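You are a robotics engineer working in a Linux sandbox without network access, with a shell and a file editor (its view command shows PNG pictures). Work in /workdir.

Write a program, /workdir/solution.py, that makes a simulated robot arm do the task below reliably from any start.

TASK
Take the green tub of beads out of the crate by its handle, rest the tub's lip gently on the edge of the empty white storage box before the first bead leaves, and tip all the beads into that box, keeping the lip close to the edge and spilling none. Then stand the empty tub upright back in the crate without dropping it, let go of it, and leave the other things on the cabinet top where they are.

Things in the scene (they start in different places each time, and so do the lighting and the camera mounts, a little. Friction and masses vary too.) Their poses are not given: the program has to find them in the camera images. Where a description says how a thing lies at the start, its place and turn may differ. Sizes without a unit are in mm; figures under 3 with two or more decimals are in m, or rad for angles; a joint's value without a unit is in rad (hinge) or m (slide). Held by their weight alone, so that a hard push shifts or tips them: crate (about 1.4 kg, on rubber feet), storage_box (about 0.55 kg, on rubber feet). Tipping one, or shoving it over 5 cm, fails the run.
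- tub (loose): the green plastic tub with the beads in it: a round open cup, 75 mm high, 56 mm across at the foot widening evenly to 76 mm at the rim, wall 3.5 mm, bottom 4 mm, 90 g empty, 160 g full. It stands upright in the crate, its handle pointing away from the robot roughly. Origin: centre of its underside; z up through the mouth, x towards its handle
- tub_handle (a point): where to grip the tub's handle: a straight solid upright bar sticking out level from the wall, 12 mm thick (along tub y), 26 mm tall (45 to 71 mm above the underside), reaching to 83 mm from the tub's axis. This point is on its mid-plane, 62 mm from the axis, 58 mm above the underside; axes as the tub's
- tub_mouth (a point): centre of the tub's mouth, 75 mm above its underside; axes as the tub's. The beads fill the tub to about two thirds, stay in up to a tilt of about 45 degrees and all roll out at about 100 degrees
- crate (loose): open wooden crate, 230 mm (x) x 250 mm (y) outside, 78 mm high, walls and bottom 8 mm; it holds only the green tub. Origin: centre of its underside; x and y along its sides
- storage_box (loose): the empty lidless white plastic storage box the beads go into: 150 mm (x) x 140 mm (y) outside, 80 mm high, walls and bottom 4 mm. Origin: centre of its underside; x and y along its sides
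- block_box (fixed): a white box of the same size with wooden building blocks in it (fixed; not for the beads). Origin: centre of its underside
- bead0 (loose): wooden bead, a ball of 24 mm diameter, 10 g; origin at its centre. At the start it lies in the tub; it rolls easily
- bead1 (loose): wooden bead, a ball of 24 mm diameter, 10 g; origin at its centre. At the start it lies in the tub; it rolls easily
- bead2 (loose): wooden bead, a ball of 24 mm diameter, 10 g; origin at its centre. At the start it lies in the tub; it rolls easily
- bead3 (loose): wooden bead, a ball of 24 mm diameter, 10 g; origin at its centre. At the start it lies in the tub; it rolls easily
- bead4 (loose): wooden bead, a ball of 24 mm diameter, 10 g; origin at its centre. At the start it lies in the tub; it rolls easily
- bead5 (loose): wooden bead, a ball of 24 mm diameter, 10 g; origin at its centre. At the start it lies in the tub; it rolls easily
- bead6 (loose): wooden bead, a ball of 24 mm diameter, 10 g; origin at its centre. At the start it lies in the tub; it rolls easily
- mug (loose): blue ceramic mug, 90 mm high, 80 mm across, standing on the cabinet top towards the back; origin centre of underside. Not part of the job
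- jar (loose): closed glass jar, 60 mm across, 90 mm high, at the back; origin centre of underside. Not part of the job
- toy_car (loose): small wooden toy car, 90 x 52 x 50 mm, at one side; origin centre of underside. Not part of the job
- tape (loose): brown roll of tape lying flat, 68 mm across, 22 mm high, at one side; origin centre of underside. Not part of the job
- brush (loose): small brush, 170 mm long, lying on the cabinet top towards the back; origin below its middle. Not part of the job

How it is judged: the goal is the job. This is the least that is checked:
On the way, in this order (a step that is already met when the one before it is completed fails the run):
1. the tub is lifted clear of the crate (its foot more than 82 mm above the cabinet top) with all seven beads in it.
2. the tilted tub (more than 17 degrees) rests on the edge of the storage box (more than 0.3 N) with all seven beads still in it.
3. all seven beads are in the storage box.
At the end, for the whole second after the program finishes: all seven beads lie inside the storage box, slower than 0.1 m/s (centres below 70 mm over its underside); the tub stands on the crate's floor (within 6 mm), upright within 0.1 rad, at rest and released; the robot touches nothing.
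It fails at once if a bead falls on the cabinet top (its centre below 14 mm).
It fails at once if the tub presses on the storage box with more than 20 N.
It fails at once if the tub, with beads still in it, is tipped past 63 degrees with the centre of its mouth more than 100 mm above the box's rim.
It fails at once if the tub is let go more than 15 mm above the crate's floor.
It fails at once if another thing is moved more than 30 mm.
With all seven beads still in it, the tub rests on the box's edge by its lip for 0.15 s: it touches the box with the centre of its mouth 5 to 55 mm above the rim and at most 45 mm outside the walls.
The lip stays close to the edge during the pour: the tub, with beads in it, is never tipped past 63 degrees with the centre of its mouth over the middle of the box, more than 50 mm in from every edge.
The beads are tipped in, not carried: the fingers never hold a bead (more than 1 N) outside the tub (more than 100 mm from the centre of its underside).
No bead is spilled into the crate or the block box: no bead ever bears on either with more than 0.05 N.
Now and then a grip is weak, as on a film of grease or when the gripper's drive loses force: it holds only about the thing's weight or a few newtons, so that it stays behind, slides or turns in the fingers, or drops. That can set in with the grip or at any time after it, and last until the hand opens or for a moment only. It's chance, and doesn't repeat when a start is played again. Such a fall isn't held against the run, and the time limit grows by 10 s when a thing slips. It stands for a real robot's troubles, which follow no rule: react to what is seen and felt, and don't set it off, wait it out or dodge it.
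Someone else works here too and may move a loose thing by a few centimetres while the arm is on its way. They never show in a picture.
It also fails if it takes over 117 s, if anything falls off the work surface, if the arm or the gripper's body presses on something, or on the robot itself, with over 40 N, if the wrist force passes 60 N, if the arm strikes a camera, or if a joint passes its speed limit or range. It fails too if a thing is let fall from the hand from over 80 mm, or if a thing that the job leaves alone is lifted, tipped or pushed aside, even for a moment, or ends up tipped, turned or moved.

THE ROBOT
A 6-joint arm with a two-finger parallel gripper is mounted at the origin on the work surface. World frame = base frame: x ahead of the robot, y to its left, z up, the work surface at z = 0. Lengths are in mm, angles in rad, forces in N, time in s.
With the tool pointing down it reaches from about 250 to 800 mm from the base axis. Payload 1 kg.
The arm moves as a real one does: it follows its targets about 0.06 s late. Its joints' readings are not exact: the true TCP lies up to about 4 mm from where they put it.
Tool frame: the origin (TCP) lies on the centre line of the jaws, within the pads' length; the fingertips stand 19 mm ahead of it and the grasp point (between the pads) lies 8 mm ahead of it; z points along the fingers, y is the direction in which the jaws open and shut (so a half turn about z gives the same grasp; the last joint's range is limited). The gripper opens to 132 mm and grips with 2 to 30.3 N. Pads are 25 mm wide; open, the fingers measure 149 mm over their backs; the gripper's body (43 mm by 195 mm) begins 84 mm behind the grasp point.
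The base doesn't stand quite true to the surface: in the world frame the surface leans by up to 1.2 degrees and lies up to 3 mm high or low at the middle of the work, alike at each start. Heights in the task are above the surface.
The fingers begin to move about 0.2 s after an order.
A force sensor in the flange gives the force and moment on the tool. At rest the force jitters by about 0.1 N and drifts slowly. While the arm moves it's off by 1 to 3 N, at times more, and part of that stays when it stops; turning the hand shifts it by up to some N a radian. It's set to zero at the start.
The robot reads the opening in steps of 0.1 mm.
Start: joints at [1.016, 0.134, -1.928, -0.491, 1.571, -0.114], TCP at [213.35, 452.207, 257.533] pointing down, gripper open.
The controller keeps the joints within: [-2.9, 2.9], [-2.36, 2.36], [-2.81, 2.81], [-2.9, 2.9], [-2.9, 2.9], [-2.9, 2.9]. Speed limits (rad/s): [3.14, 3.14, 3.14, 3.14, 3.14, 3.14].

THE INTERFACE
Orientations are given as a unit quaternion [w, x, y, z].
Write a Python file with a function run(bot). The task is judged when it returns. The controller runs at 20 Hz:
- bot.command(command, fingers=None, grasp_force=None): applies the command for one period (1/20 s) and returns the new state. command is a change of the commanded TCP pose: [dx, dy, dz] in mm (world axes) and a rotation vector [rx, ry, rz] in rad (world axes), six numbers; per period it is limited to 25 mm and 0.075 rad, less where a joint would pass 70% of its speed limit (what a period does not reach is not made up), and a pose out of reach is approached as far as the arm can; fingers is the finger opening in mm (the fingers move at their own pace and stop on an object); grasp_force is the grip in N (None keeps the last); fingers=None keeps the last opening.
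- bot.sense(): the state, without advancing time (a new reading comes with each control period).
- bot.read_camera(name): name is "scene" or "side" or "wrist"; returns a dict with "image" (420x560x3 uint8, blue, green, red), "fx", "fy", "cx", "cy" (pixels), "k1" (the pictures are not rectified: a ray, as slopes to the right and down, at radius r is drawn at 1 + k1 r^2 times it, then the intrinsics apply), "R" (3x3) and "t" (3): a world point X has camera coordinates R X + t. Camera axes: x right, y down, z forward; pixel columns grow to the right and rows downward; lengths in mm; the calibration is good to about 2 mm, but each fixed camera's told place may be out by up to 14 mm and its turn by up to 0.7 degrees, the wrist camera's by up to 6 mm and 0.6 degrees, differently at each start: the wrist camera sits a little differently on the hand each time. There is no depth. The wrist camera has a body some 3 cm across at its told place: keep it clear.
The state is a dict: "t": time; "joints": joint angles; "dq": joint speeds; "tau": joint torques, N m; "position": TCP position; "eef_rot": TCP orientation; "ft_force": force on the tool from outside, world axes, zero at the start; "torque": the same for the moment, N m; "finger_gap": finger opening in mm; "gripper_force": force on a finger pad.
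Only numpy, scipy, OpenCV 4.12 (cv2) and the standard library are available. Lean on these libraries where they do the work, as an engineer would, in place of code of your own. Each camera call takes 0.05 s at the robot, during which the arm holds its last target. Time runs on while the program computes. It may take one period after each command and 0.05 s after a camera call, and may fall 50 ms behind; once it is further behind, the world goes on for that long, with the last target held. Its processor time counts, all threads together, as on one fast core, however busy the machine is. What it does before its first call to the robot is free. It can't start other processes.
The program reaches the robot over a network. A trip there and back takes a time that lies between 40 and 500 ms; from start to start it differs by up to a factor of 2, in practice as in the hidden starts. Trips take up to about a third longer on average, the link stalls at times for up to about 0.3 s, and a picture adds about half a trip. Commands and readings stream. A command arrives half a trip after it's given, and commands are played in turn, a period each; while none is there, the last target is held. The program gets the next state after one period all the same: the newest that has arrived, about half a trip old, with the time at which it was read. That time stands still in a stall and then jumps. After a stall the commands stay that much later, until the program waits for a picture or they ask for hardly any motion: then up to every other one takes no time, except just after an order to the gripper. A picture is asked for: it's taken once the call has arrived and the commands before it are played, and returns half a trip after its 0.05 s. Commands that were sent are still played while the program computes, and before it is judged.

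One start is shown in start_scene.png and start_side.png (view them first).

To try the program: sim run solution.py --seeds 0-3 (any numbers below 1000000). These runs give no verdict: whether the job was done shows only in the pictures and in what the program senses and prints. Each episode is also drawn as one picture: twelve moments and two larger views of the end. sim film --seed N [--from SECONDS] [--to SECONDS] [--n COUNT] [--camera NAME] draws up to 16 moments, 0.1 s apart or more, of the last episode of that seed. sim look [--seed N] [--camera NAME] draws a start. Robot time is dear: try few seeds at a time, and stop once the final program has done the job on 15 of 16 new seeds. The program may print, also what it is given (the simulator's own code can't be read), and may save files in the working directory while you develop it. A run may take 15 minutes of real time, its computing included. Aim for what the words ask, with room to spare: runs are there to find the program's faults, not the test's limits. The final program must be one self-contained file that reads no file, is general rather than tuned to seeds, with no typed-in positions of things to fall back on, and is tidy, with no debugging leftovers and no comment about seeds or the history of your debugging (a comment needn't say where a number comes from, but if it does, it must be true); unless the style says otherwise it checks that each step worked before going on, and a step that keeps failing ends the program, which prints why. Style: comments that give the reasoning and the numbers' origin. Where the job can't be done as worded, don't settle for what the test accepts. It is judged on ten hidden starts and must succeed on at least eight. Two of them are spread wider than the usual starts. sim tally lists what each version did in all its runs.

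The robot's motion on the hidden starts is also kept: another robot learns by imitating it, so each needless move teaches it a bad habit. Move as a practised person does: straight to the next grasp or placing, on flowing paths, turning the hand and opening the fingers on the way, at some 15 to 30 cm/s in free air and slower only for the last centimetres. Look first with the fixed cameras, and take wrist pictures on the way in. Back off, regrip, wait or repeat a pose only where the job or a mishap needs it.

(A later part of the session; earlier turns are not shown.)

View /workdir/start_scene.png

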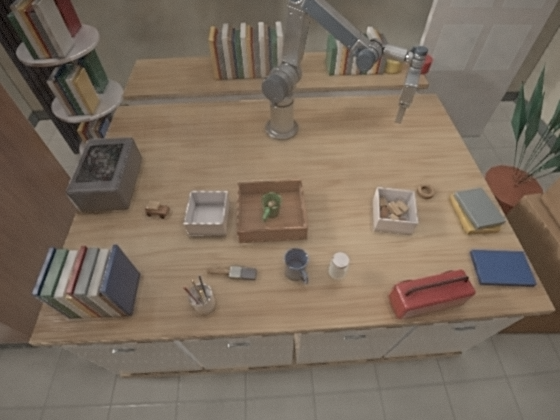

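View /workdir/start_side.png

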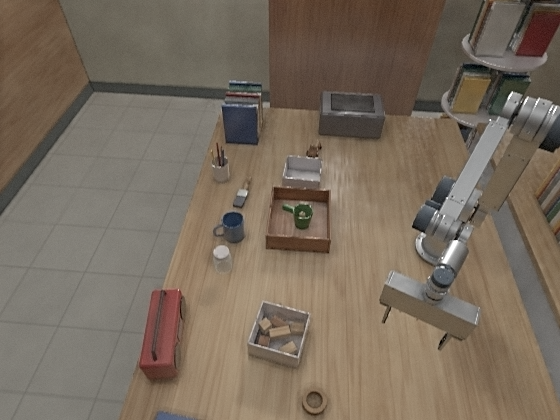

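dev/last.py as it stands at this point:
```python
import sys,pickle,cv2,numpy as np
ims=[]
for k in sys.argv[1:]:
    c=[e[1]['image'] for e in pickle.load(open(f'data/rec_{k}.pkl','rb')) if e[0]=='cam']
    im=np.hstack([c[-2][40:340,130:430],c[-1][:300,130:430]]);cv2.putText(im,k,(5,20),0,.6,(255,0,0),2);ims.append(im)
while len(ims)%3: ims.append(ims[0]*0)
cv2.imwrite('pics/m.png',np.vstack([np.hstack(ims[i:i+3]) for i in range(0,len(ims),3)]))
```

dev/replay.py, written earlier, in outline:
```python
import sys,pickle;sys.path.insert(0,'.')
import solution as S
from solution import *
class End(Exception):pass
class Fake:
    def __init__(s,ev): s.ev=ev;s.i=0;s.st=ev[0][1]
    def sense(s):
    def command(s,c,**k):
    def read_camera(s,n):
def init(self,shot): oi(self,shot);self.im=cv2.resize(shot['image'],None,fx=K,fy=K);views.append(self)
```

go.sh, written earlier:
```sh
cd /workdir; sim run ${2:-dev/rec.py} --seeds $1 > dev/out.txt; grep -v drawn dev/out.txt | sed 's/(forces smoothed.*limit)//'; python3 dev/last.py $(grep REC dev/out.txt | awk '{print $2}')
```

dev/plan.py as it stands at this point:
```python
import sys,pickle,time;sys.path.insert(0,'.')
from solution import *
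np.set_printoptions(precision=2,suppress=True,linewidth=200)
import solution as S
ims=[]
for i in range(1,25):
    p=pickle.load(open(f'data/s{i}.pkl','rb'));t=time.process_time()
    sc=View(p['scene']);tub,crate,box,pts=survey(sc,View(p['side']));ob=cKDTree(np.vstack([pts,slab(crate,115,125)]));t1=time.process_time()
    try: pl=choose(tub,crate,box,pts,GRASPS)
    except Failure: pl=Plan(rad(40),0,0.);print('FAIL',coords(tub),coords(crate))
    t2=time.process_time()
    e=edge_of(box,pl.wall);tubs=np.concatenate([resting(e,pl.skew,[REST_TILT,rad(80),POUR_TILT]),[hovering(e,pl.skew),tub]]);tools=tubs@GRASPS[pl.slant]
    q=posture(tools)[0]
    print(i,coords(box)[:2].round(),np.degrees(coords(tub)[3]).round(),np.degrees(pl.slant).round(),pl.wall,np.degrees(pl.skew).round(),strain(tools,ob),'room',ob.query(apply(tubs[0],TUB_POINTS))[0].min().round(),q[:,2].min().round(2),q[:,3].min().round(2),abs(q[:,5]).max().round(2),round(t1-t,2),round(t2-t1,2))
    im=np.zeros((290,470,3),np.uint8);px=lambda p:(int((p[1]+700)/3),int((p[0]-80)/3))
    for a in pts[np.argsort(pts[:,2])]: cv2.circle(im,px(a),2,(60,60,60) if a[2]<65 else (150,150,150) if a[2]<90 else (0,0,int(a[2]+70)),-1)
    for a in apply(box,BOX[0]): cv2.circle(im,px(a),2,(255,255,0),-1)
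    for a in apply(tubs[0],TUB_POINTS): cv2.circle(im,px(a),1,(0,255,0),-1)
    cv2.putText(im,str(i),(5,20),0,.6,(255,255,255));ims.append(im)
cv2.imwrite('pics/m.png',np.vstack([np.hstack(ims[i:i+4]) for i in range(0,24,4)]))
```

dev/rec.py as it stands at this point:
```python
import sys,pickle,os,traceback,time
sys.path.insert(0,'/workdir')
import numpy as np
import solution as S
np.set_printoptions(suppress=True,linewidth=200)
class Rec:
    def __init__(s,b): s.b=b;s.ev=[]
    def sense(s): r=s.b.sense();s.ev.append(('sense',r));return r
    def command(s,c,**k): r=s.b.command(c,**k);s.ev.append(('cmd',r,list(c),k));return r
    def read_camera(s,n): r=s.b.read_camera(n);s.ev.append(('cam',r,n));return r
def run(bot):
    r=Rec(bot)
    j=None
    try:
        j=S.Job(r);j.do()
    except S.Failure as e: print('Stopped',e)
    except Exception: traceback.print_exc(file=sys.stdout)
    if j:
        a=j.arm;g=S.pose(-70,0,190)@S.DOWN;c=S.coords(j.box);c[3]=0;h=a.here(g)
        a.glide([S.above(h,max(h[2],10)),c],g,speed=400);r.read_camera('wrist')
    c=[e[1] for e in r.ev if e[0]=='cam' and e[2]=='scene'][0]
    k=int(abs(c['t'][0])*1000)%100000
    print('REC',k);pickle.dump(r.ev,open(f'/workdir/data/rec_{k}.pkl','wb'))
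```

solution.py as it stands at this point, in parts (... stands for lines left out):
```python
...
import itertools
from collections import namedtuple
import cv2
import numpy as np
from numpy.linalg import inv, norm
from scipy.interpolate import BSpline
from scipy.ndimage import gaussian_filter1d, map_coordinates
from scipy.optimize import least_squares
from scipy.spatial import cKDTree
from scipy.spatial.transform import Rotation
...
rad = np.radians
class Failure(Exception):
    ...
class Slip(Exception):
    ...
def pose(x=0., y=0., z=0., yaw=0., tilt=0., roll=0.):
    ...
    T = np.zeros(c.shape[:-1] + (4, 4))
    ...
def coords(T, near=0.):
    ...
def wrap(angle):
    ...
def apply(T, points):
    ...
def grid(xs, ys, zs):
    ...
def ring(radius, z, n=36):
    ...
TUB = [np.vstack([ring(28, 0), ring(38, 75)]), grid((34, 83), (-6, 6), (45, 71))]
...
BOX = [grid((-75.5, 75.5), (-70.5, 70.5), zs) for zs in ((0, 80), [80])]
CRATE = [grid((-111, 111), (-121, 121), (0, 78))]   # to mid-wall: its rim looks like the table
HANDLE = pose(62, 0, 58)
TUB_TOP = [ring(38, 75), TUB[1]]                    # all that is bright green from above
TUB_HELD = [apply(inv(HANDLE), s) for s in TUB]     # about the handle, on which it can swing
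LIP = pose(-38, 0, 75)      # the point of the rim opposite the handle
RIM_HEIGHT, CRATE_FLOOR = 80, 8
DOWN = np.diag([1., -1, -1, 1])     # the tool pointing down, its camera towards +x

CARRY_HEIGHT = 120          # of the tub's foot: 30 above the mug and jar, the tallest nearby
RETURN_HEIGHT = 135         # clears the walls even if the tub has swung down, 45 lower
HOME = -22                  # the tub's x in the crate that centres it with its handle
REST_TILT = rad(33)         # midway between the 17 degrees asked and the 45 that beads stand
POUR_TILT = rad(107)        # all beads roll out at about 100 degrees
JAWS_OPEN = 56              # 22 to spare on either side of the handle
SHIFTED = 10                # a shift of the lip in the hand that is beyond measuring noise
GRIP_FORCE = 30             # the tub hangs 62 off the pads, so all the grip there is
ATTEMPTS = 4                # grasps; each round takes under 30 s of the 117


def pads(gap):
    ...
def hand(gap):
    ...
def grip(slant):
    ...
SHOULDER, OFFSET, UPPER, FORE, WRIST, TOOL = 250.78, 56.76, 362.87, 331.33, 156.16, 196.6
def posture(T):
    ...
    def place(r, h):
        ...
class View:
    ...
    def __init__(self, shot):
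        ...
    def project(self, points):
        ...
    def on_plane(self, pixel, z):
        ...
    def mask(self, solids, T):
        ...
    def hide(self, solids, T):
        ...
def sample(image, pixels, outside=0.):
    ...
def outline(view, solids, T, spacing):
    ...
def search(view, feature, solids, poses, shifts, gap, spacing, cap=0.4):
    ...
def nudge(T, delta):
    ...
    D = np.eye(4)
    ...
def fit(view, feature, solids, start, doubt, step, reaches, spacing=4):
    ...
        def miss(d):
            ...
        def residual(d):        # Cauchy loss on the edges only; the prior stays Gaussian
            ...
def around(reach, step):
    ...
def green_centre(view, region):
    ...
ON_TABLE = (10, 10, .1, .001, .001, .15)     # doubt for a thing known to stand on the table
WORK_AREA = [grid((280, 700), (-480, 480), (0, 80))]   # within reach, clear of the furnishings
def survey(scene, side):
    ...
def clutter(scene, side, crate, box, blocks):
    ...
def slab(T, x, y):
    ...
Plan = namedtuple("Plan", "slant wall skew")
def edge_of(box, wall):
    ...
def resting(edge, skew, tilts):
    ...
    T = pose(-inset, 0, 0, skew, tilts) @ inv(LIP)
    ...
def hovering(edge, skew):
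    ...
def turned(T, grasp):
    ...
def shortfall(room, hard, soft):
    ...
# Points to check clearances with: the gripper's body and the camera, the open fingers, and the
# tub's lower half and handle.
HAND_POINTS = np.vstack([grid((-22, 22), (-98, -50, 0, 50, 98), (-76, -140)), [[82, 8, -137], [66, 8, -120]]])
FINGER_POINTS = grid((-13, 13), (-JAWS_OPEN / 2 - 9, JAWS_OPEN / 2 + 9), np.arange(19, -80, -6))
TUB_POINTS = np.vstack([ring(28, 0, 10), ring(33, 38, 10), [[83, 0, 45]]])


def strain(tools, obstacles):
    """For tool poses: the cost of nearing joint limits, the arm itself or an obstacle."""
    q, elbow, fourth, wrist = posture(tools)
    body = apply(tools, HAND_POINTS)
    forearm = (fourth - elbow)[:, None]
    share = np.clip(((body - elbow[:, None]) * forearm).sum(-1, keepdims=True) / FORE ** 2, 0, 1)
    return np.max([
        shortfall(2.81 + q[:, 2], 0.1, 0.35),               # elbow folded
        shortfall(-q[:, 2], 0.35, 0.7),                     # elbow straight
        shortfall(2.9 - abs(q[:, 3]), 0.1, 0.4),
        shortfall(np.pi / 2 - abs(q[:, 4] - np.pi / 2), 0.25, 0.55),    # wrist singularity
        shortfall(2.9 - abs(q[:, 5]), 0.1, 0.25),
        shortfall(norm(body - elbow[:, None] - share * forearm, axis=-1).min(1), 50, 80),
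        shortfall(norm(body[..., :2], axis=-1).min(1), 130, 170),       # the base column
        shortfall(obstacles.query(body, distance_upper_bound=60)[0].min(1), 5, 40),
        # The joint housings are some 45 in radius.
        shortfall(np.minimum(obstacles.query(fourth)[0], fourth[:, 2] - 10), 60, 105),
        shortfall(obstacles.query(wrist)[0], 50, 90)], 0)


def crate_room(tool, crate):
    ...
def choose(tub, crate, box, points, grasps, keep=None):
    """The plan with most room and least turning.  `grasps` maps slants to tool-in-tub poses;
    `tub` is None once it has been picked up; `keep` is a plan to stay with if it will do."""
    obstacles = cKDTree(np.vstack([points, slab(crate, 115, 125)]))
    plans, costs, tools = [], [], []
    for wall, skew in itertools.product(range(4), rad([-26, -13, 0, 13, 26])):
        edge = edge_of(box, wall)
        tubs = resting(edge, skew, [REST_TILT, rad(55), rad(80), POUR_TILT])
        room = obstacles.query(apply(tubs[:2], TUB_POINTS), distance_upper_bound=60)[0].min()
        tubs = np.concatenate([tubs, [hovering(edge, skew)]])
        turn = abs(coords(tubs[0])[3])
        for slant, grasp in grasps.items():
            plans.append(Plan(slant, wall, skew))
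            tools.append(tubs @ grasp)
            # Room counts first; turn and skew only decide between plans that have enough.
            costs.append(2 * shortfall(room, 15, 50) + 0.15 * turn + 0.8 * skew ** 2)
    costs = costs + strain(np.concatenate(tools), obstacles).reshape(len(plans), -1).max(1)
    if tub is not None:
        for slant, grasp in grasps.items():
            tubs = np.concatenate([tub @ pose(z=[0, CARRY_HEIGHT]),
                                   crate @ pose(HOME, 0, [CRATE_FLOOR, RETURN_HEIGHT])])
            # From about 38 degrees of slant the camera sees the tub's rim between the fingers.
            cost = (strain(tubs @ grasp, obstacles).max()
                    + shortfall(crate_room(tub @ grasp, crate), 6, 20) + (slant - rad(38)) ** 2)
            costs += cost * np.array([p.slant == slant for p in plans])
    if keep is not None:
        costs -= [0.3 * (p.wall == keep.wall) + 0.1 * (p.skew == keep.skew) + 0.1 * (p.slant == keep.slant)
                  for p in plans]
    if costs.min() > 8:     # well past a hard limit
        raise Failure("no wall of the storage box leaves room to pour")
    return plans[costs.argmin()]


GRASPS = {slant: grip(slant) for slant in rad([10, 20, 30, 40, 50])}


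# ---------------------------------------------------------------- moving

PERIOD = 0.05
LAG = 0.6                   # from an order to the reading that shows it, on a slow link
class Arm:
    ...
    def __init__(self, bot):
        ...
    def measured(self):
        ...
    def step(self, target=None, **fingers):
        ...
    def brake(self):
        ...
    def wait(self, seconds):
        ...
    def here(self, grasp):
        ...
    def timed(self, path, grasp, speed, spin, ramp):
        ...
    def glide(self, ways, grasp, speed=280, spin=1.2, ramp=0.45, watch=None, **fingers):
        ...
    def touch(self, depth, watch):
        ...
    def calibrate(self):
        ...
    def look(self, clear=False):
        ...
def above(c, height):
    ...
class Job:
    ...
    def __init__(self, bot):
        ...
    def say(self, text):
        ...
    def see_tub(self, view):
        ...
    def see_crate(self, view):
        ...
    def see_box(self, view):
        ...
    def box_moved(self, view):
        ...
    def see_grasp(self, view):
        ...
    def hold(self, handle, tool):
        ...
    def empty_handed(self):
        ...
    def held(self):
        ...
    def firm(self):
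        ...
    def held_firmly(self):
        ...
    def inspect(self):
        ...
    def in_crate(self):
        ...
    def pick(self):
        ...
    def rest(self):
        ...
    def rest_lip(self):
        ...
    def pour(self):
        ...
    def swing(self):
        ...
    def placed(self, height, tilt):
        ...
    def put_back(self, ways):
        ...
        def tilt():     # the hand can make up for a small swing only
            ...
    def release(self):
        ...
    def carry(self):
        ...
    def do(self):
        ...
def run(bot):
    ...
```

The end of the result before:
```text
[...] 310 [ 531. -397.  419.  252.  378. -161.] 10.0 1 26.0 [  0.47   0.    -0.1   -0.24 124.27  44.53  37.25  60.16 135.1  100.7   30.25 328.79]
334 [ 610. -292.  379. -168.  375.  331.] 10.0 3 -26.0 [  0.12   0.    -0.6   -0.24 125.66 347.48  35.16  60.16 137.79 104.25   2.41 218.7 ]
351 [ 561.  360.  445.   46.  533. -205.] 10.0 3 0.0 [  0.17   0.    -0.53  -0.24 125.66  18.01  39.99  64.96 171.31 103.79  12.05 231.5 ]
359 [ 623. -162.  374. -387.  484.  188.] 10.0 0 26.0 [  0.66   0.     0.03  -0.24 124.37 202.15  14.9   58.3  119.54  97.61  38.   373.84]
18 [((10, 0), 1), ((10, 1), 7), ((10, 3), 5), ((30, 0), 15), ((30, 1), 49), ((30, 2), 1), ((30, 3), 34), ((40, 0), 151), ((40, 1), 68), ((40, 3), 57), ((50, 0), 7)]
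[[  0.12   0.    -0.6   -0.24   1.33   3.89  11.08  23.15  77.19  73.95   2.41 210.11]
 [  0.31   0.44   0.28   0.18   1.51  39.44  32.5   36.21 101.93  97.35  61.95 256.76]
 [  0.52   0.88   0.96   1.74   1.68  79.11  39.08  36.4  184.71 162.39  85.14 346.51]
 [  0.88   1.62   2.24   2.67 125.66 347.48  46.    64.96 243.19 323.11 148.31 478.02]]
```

```bash
cd /workdir; python3 - <<'E'
s=open('solution.py').read()
def rep(a,b,n=1):
    global s
    assert s.count(a)>=1,a
    s=s.replace(a,b)
rep('''    """For tool poses: the cost of nearing joint limits, the arm itself or an obstacle."""
    q, elbow, fourth, wrist = posture(tools)
''','''    """For rows of successive tool poses: the worst cost, in each row, of nearing a joint's
    limit, the arm itself or an obstacle."""
    rows, tools = len(tools), np.concatenate(tools)
    q, elbow, fourth, wrist = posture(tools)
    q = np.unwrap(q.reshape(rows, -1, 6), axis=1).reshape(-1, 6)    # joints can't jump a turn
''')
rep("shortfall(obstacles.query(wrist)[0], 50, 90)], 0)","shortfall(obstacles.query(wrist)[0], 50, 90)], 0).reshape(rows, -1).max(1)")
rep("shortfall(-q[:, 2], 0.35, 0.7), ","shortfall(-q[:, 2], 0.3, 0.65),")
rep("[REST_TILT, rad(55), rad(80), POUR_TILT])","[REST_TILT, rad(55), rad(80), rad(95), POUR_TILT])")
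rep("np.concatenate([tubs, [hovering(edge, skew)]])\n        turn = abs(coords(tubs[0])[3])","np.concatenate([[hovering(edge, skew)], tubs])\n        turn = abs(coords(tubs[0])[3])")
rep("strain(np.concatenate(tools), obstacles).reshape(len(plans), -1).max(1)","strain(tools, obstacles)")
rep("strain(tubs @ grasp, obstacles).max()","strain([tubs @ grasp], obstacles)[0]")
rep("rad([10, 20, 30, 40, 50])","rad([15, 21, 27, 33, 40, 48])")
rep("POUR_TILT = rad(107) ","POUR_TILT = rad(105) ")
open('solution.py','w').write(s)
E
sed -i 's/strain(tools,ob)/strain(tools[:,None],ob)/' dev/plan.py; python3 dev/synth.py; python3 dev/plan.py
```

```text
108 no wall of the storage box leaves room to pour [ 504. -303.  592.  -81.  602.  148.]
1 [((21, 1), 1), ((21, 3), 3), ((27, 0), 5), ((27, 1), 21), ((27, 2), 2), ((27, 3), 11), ((33, 0), 59), ((33, 1), 60), ((33, 2), 1), ((33, 3), 45), ((40, 0), 117), ((40, 1), 38), ((40, 3), 20), ((48, 0), 16)]
[[  0.26   0.32   0.14   0.08   1.19  21.44  23.93  25.86  71.3   81.06  56.16 210.11]
 [  0.32   0.51   0.33   0.22   1.52  39.6   32.67  36.21  99.37  99.95  69.52 259.48]
 [  0.52   0.9    0.89   1.88   1.68  76.8   39.05  44.47 179.16 169.4   85.99 346.98]
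 [  0.88   1.63   2.29   2.68   1.7  347.48  46.    56.61 243.19 323.09 148.31 478.02]]
1 [ 585. -264.] -10.0 33.0 0 13.0 [0.  0.  0.1 0.  0. ] room 51.0 -1.64 -2.24 0.62 0.62 0.1
2 [442. -91.] 20.0 33.0 1 0.0 [0.   0.   0.01 0.01 0.74] room 48.0 -2.21 -0.91 2.67 0.67 0.13
3 [ 516. -251.] -10.0 33.0 0 13.0 [0.   0.   0.1  0.   0.18] room 76.0 -1.9 -2.42 0.61 0.64 0.11
4 [ 500. -112.] 20.0 40.0 0 26.0 [0.   0.   0.   0.   0.01] room 56.0 -2.14 -2.37 0.67 0.64 0.11
5 [424. 264.] -10.0 33.0 1 -13.0 [0.   0.   0.09 0.   0.  ] room 120.0 -2.22 -2.59 0.71 0.64 0.12
6 [548. 345.] -20.0 40.0 0 -13.0 [0.   0.   0.   0.05 0.01] room 63.0 -1.59 -1.99 0.66 0.68 0.16
7 [470.  -0.] 20.0 27.0 1 -13.0 [0.   0.   0.32 0.   0.  ] room 165.0 -2.23 -0.92 2.58 0.64 0.1
8 [ 386. -302.] -10.0 40.0 0 0.0 [0.   0.   0.   0.   0.01] room 139.0 -2.25 -2.45 0.67 0.71 0.13
9 [458.  70.] 10.0 40.0 3 -13.0 [0.   0.   0.   0.   0.01] room 52.0 -2.21 -0.87 2.42 0.63 0.13
10 [443.  32.] -20.0 48.0 0 -26.0 [0.   0.   0.04 0.   0.16] room 95.0 -2.36 -2.56 0.36 0.63 0.11
11 [ 462. -347.] 0.0 40.0 0 0.0 [0.   0.   0.   0.   0.01] room 114.0 -1.95 -2.28 0.62 0.66 0.1
12 [ 528. -114.] 0.0 48.0 0 0.0 [0.   0.   0.   0.   0.16] room 68.0 -2.13 -2.4 0.42 0.6 0.12
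13 [431. 141.] 0.0 48.0 0 -13.0 [0.   0.   0.03 0.   0.16] room 106.0 -2.33 -2.43 0.5 0.58 0.11
14 [ 428. -350.] 10.0 40.0 0 0.0 [0.   0.   0.   0.   0.01] room 103.0 -2.05 -2.18 0.77 0.62 0.1
15 [ 499. -170.] -10.0 40.0 0 13.0 [0.   0.   0.   0.   0.01] room 63.0 -2.1 -2.44 0.57 0.66 0.11
16 [470. -25.] 10.0 48.0 0 -26.0 [0.   0.   0.03 0.   0.57] room 36.0 -2.31 -2.56 0.55 0.63 0.1
17 [ 459. -341.] 0.0 40.0 0 0.0 [0.   0.   0.   0.   0.01] room 138.0 -1.97 -2.22 0.69 0.69 0.14
18 [ 489. -329.] 10.0 33.0 0 13.0 [0.   0.   0.02 0.   0.  ] room 108.0 -1.84 -2.17 0.83 0.74 0.14
19 [ 435. -306.] -10.0 40.0 0 0.0 [0.   0.   0.   0.   0.01] room 126.0 -2.11 -2.36 0.65 0.61 0.11
20 [ 572. -283.] 20.0 40.0 0 13.0 [0.   0.   0.   0.   0.01] room 47.0 -1.71 -1.94 0.79 0.6 0.12
21 [420. 334.] -20.0 40.0 0 13.0 [0.   0.   0.02 0.   0.01] room 166.0 -2.06 -2.54 0.34 0.61 0.11
22 [423. 313.] 0.0 40.0 0 0.0 [0.   0.   0.01 0.   0.01] room 85.0 -2.06 -2.52 0.4 0.64 0.12
23 [609. -59.] 0.0 40.0 3 -13.0 [0.   0.03 0.   0.   0.01] room 91.0 -1.67 -0.67 2.24 0.68 0.13
24 [532.  56.] -20.0 40.0 3 -26.0 [0.   0.   0.09 0.   0.01] room 42.0 -2.2 -1.0 2.7 0.65 0.13
```

```bash
cd /workdir; python3 - <<'E'
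r=open('dev/rec.py').read()
open('dev/injD.py','w').write(r.replace("def run(bot):",'''
oc=S.choose
def ch(t,c,b,p,g,keep=None):
    sl=list(S.GRASPS)[1];r=S.Plan(sl,2,np.radians(-26.));print('forced; free choice',oc(t,c,b,p,g,keep));return r
S.choose=ch
def run(bot):'''))
E
bash dev/go.sh 7; cp pics/m.png pics/m2.png; python3 - <<'E'
import sys,pickle;sys.path.insert(0,'/workdir')
from solution import *
p=pickle.load(open('/workdir/data/s23.pkl','rb'));tub,crate,box,pts=survey(View(p['scene']),View(p['side']))
ob=cKDTree(np.vstack([pts,slab(crate,115,125)]));e=edge_of(box,2)
for sk in (-26,26):
    t=np.concatenate([[hovering(e,rad(sk))],resting(e,rad(sk),rad([33,55,80,95,105]))]);print(sk,strain([t@grip(rad(21))],ob),ob.query(apply(t[1],TUB_POINTS))[0].min())
E
```

```text
seed 7: ran (32.27 s, 0.17 s of it while the program computed)
  peaks : {'wrist_N': 5.88, 'joint_speed': 0.54}
  printed:
     15.7 s  the lip rests on the edge, -4.0 mm from where it was seen
     29.1 s  done: the tub stands empty in the crate
    REC 27286
1 run
-26 [51.93421952] 57.46153105308784
26 [47.96180913] 106.99350576006466
```

```bash
cd /workdir; python3 - <<'E'
import sys,pickle;sys.path.insert(0,'/workdir')
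from solution import *
for i in (1,5,6,11,17,20,21):
  p=pickle.load(open(f'/workdir/data/s{i}.pkl','rb'));tub,crate,box,pts=survey(View(p['scene']),View(p['side']))
  ob=cKDTree(np.vstack([pts,slab(crate,115,125)]));e=edge_of(box,2);o=[]
  for sk in (-26,-13,0,13,26):
    t=np.concatenate([[hovering(e,rad(sk))],resting(e,rad(sk),rad([33,55,80,95,105]))]);o.append((sk,strain([t@grip(rad(21))],ob)[0].round(1).item(),round(ob.query(apply(t[1],TUB_POINTS))[0].min())))
  print(i,o)
E
```

```text
1 [(-26, 55.1, 162), (-13, 52.0, 176), (0, 48.6, 190), (13, 44.6, 196), (26, 39.6, 181)]
5 [(-26, 40.4, 126), (-13, 44.8, 111), (0, 48.5, 99), (13, 51.6, 87), (26, 54.5, 83)]
6 [(-26, 39.3, 108), (-13, 44.4, 123), (0, 48.4, 137), (13, 51.8, 148), (26, 55.0, 161)]
11 [(-26, 52.2, 65), (-13, 48.9, 53), (0, 45.1, 41), (13, 40.4, 34), (26, 33.8, 21)]
17 [(-26, 51.1, 108), (-13, 47.7, 100), (0, 43.6, 92), (13, 38.5, 85), (26, 30.9, 79)]
20 [(-26, 53.1, 78), (-13, 49.8, 88), (0, 46.1, 99), (13, 41.5, 111), (26, 35.3, 123)]
21 [(-26, 36.6, 181), (-13, 42.2, 192), (0, 46.4, 203), (13, 49.9, 211), (26, 53.0, 219)]
```

```bash
cd /workdir; python3 - <<'E'
r=open('dev/rec.py').read()
open('dev/injD.py','w').write(r.replace("def run(bot):",'''
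k=list(S.GRASPS)[1];S.GRASPS={k:S.GRASPS[k]}
sg=S.Job.see_grasp
def g(s,v):
    r=sg(s,v);print(s.plan,round(r,1),S.coords(S.inv(S.HANDLE)@s.grasp@S.pose(z=8)@S.DOWN).round(2));return r
S.Job.see_grasp=g
def run(bot):'''))
E
bash dev/go.sh 1 dev/injD.py; python3 dev/last.py 27286 $(grep REC dev/out.txt | awk '{print $2}'); sim film --seed 1 --from 12 --to 21 --n 16 --camera side
```

View /workdir/pics/m.png

```text
seed 1: ran (52.28 s, 0.47 s of it while the program computed)
  peaks : {'wrist_N': 7.54, 'joint_speed': 0.54}
  printed:
    Plan(slant=np.float64(0.3665191429188092), wall=3, skew=np.float64(-0.4537856055185257)) 2.0 [ 1.68  0.   -0.68  0.   -0.38  0.  ]
    Plan(slant=np.float64(0.3665191429188092), wall=3, skew=np.float64(-0.4537856055185257)) 3.7 [ 3.7   0.    1.8   0.   -0.39  0.  ]
    Plan(slant=np.float64(0.3665191429188092), wall=1, skew=np.float64(-0.4537856055185257)) inf [ 3.7   0.    1.8   0.   -0.39  0.  ]
     12.8 s  the tub has shifted in the fingers
    Plan(slant=np.float64(0.3665191429188092), wall=1, skew=np.float64(-0.4537856055185257)) 0.6 [ 4.14  0.    1.77  0.   -0.39  0.  ]
     13.4 s  the grip is sound again
    Plan(slant=np.float64(0.3665191429188092), wall=1, skew=np.float64(-0.4537856055185257)) inf [ 4.14  0.    1.77  0.   -0.39  0.  ]
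     14.0 s  the tub has shifted in the fingers
    Plan(slant=np.float64(0.3665191429188092), wall=1, skew=np.float64(-0.4537856055185257)) inf [ 4.14  0.    1.77  0.   -0.39  0.  ]
     14.7 s  setting the tub down in the crate
    Plan(slant=np.float64(0.3665191429188092), wall=1, skew=np.float64(-0.4537856055185257)) 0.9 [ 4.09  0.    2.3   0.   -0.39  0.  ]
    Plan(slant=np.float64(0.3665191429188092), wall=3, skew=np.float64(-0.4537856055185257)) 4.2 [ 3.17  0.    1.24  0.   -0.38  0.  ]
    Plan(slant=np.float64(0.3665191429188092), wall=3, skew=np.float64(-0.4537856055185257)) 2.7 [ 4.87  0.    3.23  0.   -0.38  0.  ]
    Plan(slant=np.float64(0.3665191429188092), wall=3, skew=np.float64(-0.4537856055185257)) 1.1 [ 4.97  0.    3.69  0.   -0.38  0.  ]
     34.8 s  the lip rests on the edge, -6.0 mm from where it was seen
    Plan(slant=np.float64(0.3665191429188092), wall=3, skew=np.float64(-0.4537856055185257)) 0.3 [ 5.08  0.    3.65  0.   -0.38  0.  ]
     49.1 s  done: the tub stands empty in the crate
    REC 48413
1 run
picture: /workdir/pics/part_2_1.png
```

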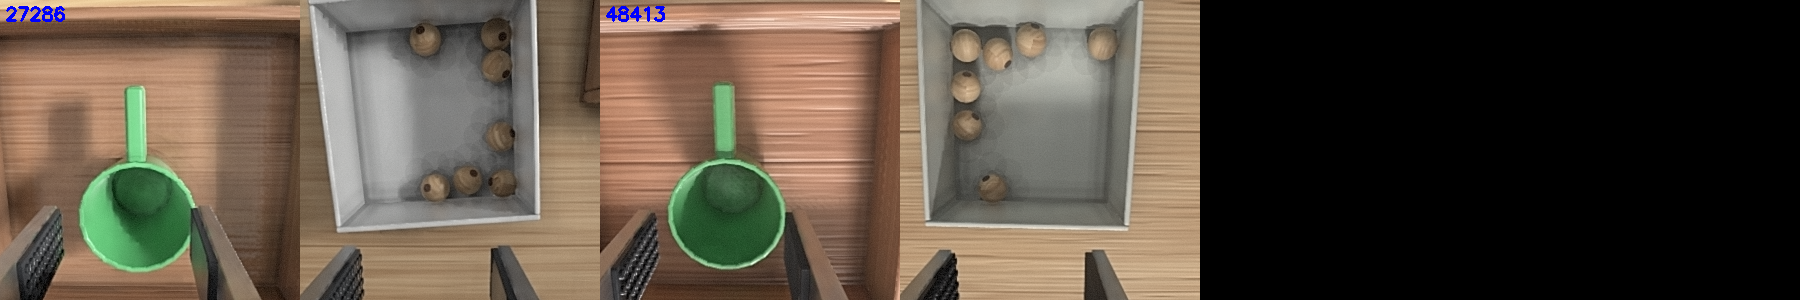

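```bash
cd /workdir; cat > dev/h.py <<'E'
from replay import *
def init(self,shot): oi(self,shot);self.raw=shot['image']
View.__init__=init;S.fit=of
k=list(S.GRASPS)[1];S.GRASPS={k:S.GRASPS[k]}
ev=pickle.load(open('data/rec_48413.pkl','rb'));cams=[e[1] for e in ev if e[0]=='cam']
a=Arm(Fake(ev));a.calibrate();ims=[]
for i in (4,5,6,8,9,12):
    class B:
        read_camera=lambda n:cams[i]
        sense=lambda:{'finger_gap':11.9,'t':0}
    a.bot=B;v=a.look();T0=v.tool@inv(grip(k))@HANDLE
    for st,sp in((.06,3),(.03,2)):
        T,q=of(v,v.green,TUB_HELD,T0,(2,1,2,.005,.02,.005),st,(6,3,2),sp);print(i,st,round(q,2),coords(inv(T0)@T).round(2))
    Z=3;im=cv2.resize(v.raw,None,fx=Z,fy=Z);w=cv2.cvtColor(cv2.resize(np.clip(v.green*300+128,0,255).astype(np.uint8),None,fx=Z,fy=Z),cv2.COLOR_GRAY2BGR)
    p,n=outline(v,TUB_HELD,T,3)
    for q in v.project(apply(T,p)):
        if not sample(v.hidden,q[None],1)[0]: cv2.circle(w,tuple(np.round((q+.5)*Z-.5).astype(int)),1,(0,0,255),-1)
    ims.append(np.hstack([m[660:1200,560:1040] for m in(im,w)]))
cv2.imwrite('pics/m.png',np.vstack([np.hstack(ims[i:i+2]) for i in (0,2,4)]))
E
python3 dev/h.py
```

View /workdir/pics/m.png

```text
4 0.06 0.95 [-1.42 -0.53  0.99  0.01  0.02  0.  ]
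4 0.03 1.0 [-1.63 -0.49  0.77  0.01  0.02  0.  ]
5 0.06 0.9 [-3.5  -1.05 -1.66 -0.01  0.02 -0.01]
5 0.03 0.91 [-3.72 -1.03 -1.93 -0.01  0.02 -0.01]
6 0.06 0.66 [-2.3  -0.7   0.4  -0.    0.02 -0.  ]
6 0.03 0.89 [-2.8  -0.59 -0.17  0.    0.02 -0.01]
8 0.06 0.59 [-2.31 -0.65  0.35 -0.    0.02 -0.  ]
8 0.03 0.89 [-2.6  -0.57  0.08  0.    0.02 -0.01]
9 0.06 0.61 [-2.49 -0.69  0.14 -0.    0.02 -0.  ]
9 0.03 0.9 [-2.54 -0.7   0.11 -0.    0.02 -0.01]
12 0.06 0.95 [-3.06 -0.43 -1.16 -0.    0.01  0.  ]
12 0.03 0.94 [-3.44 -0.37 -1.62 -0.    0.01  0.  ]
```

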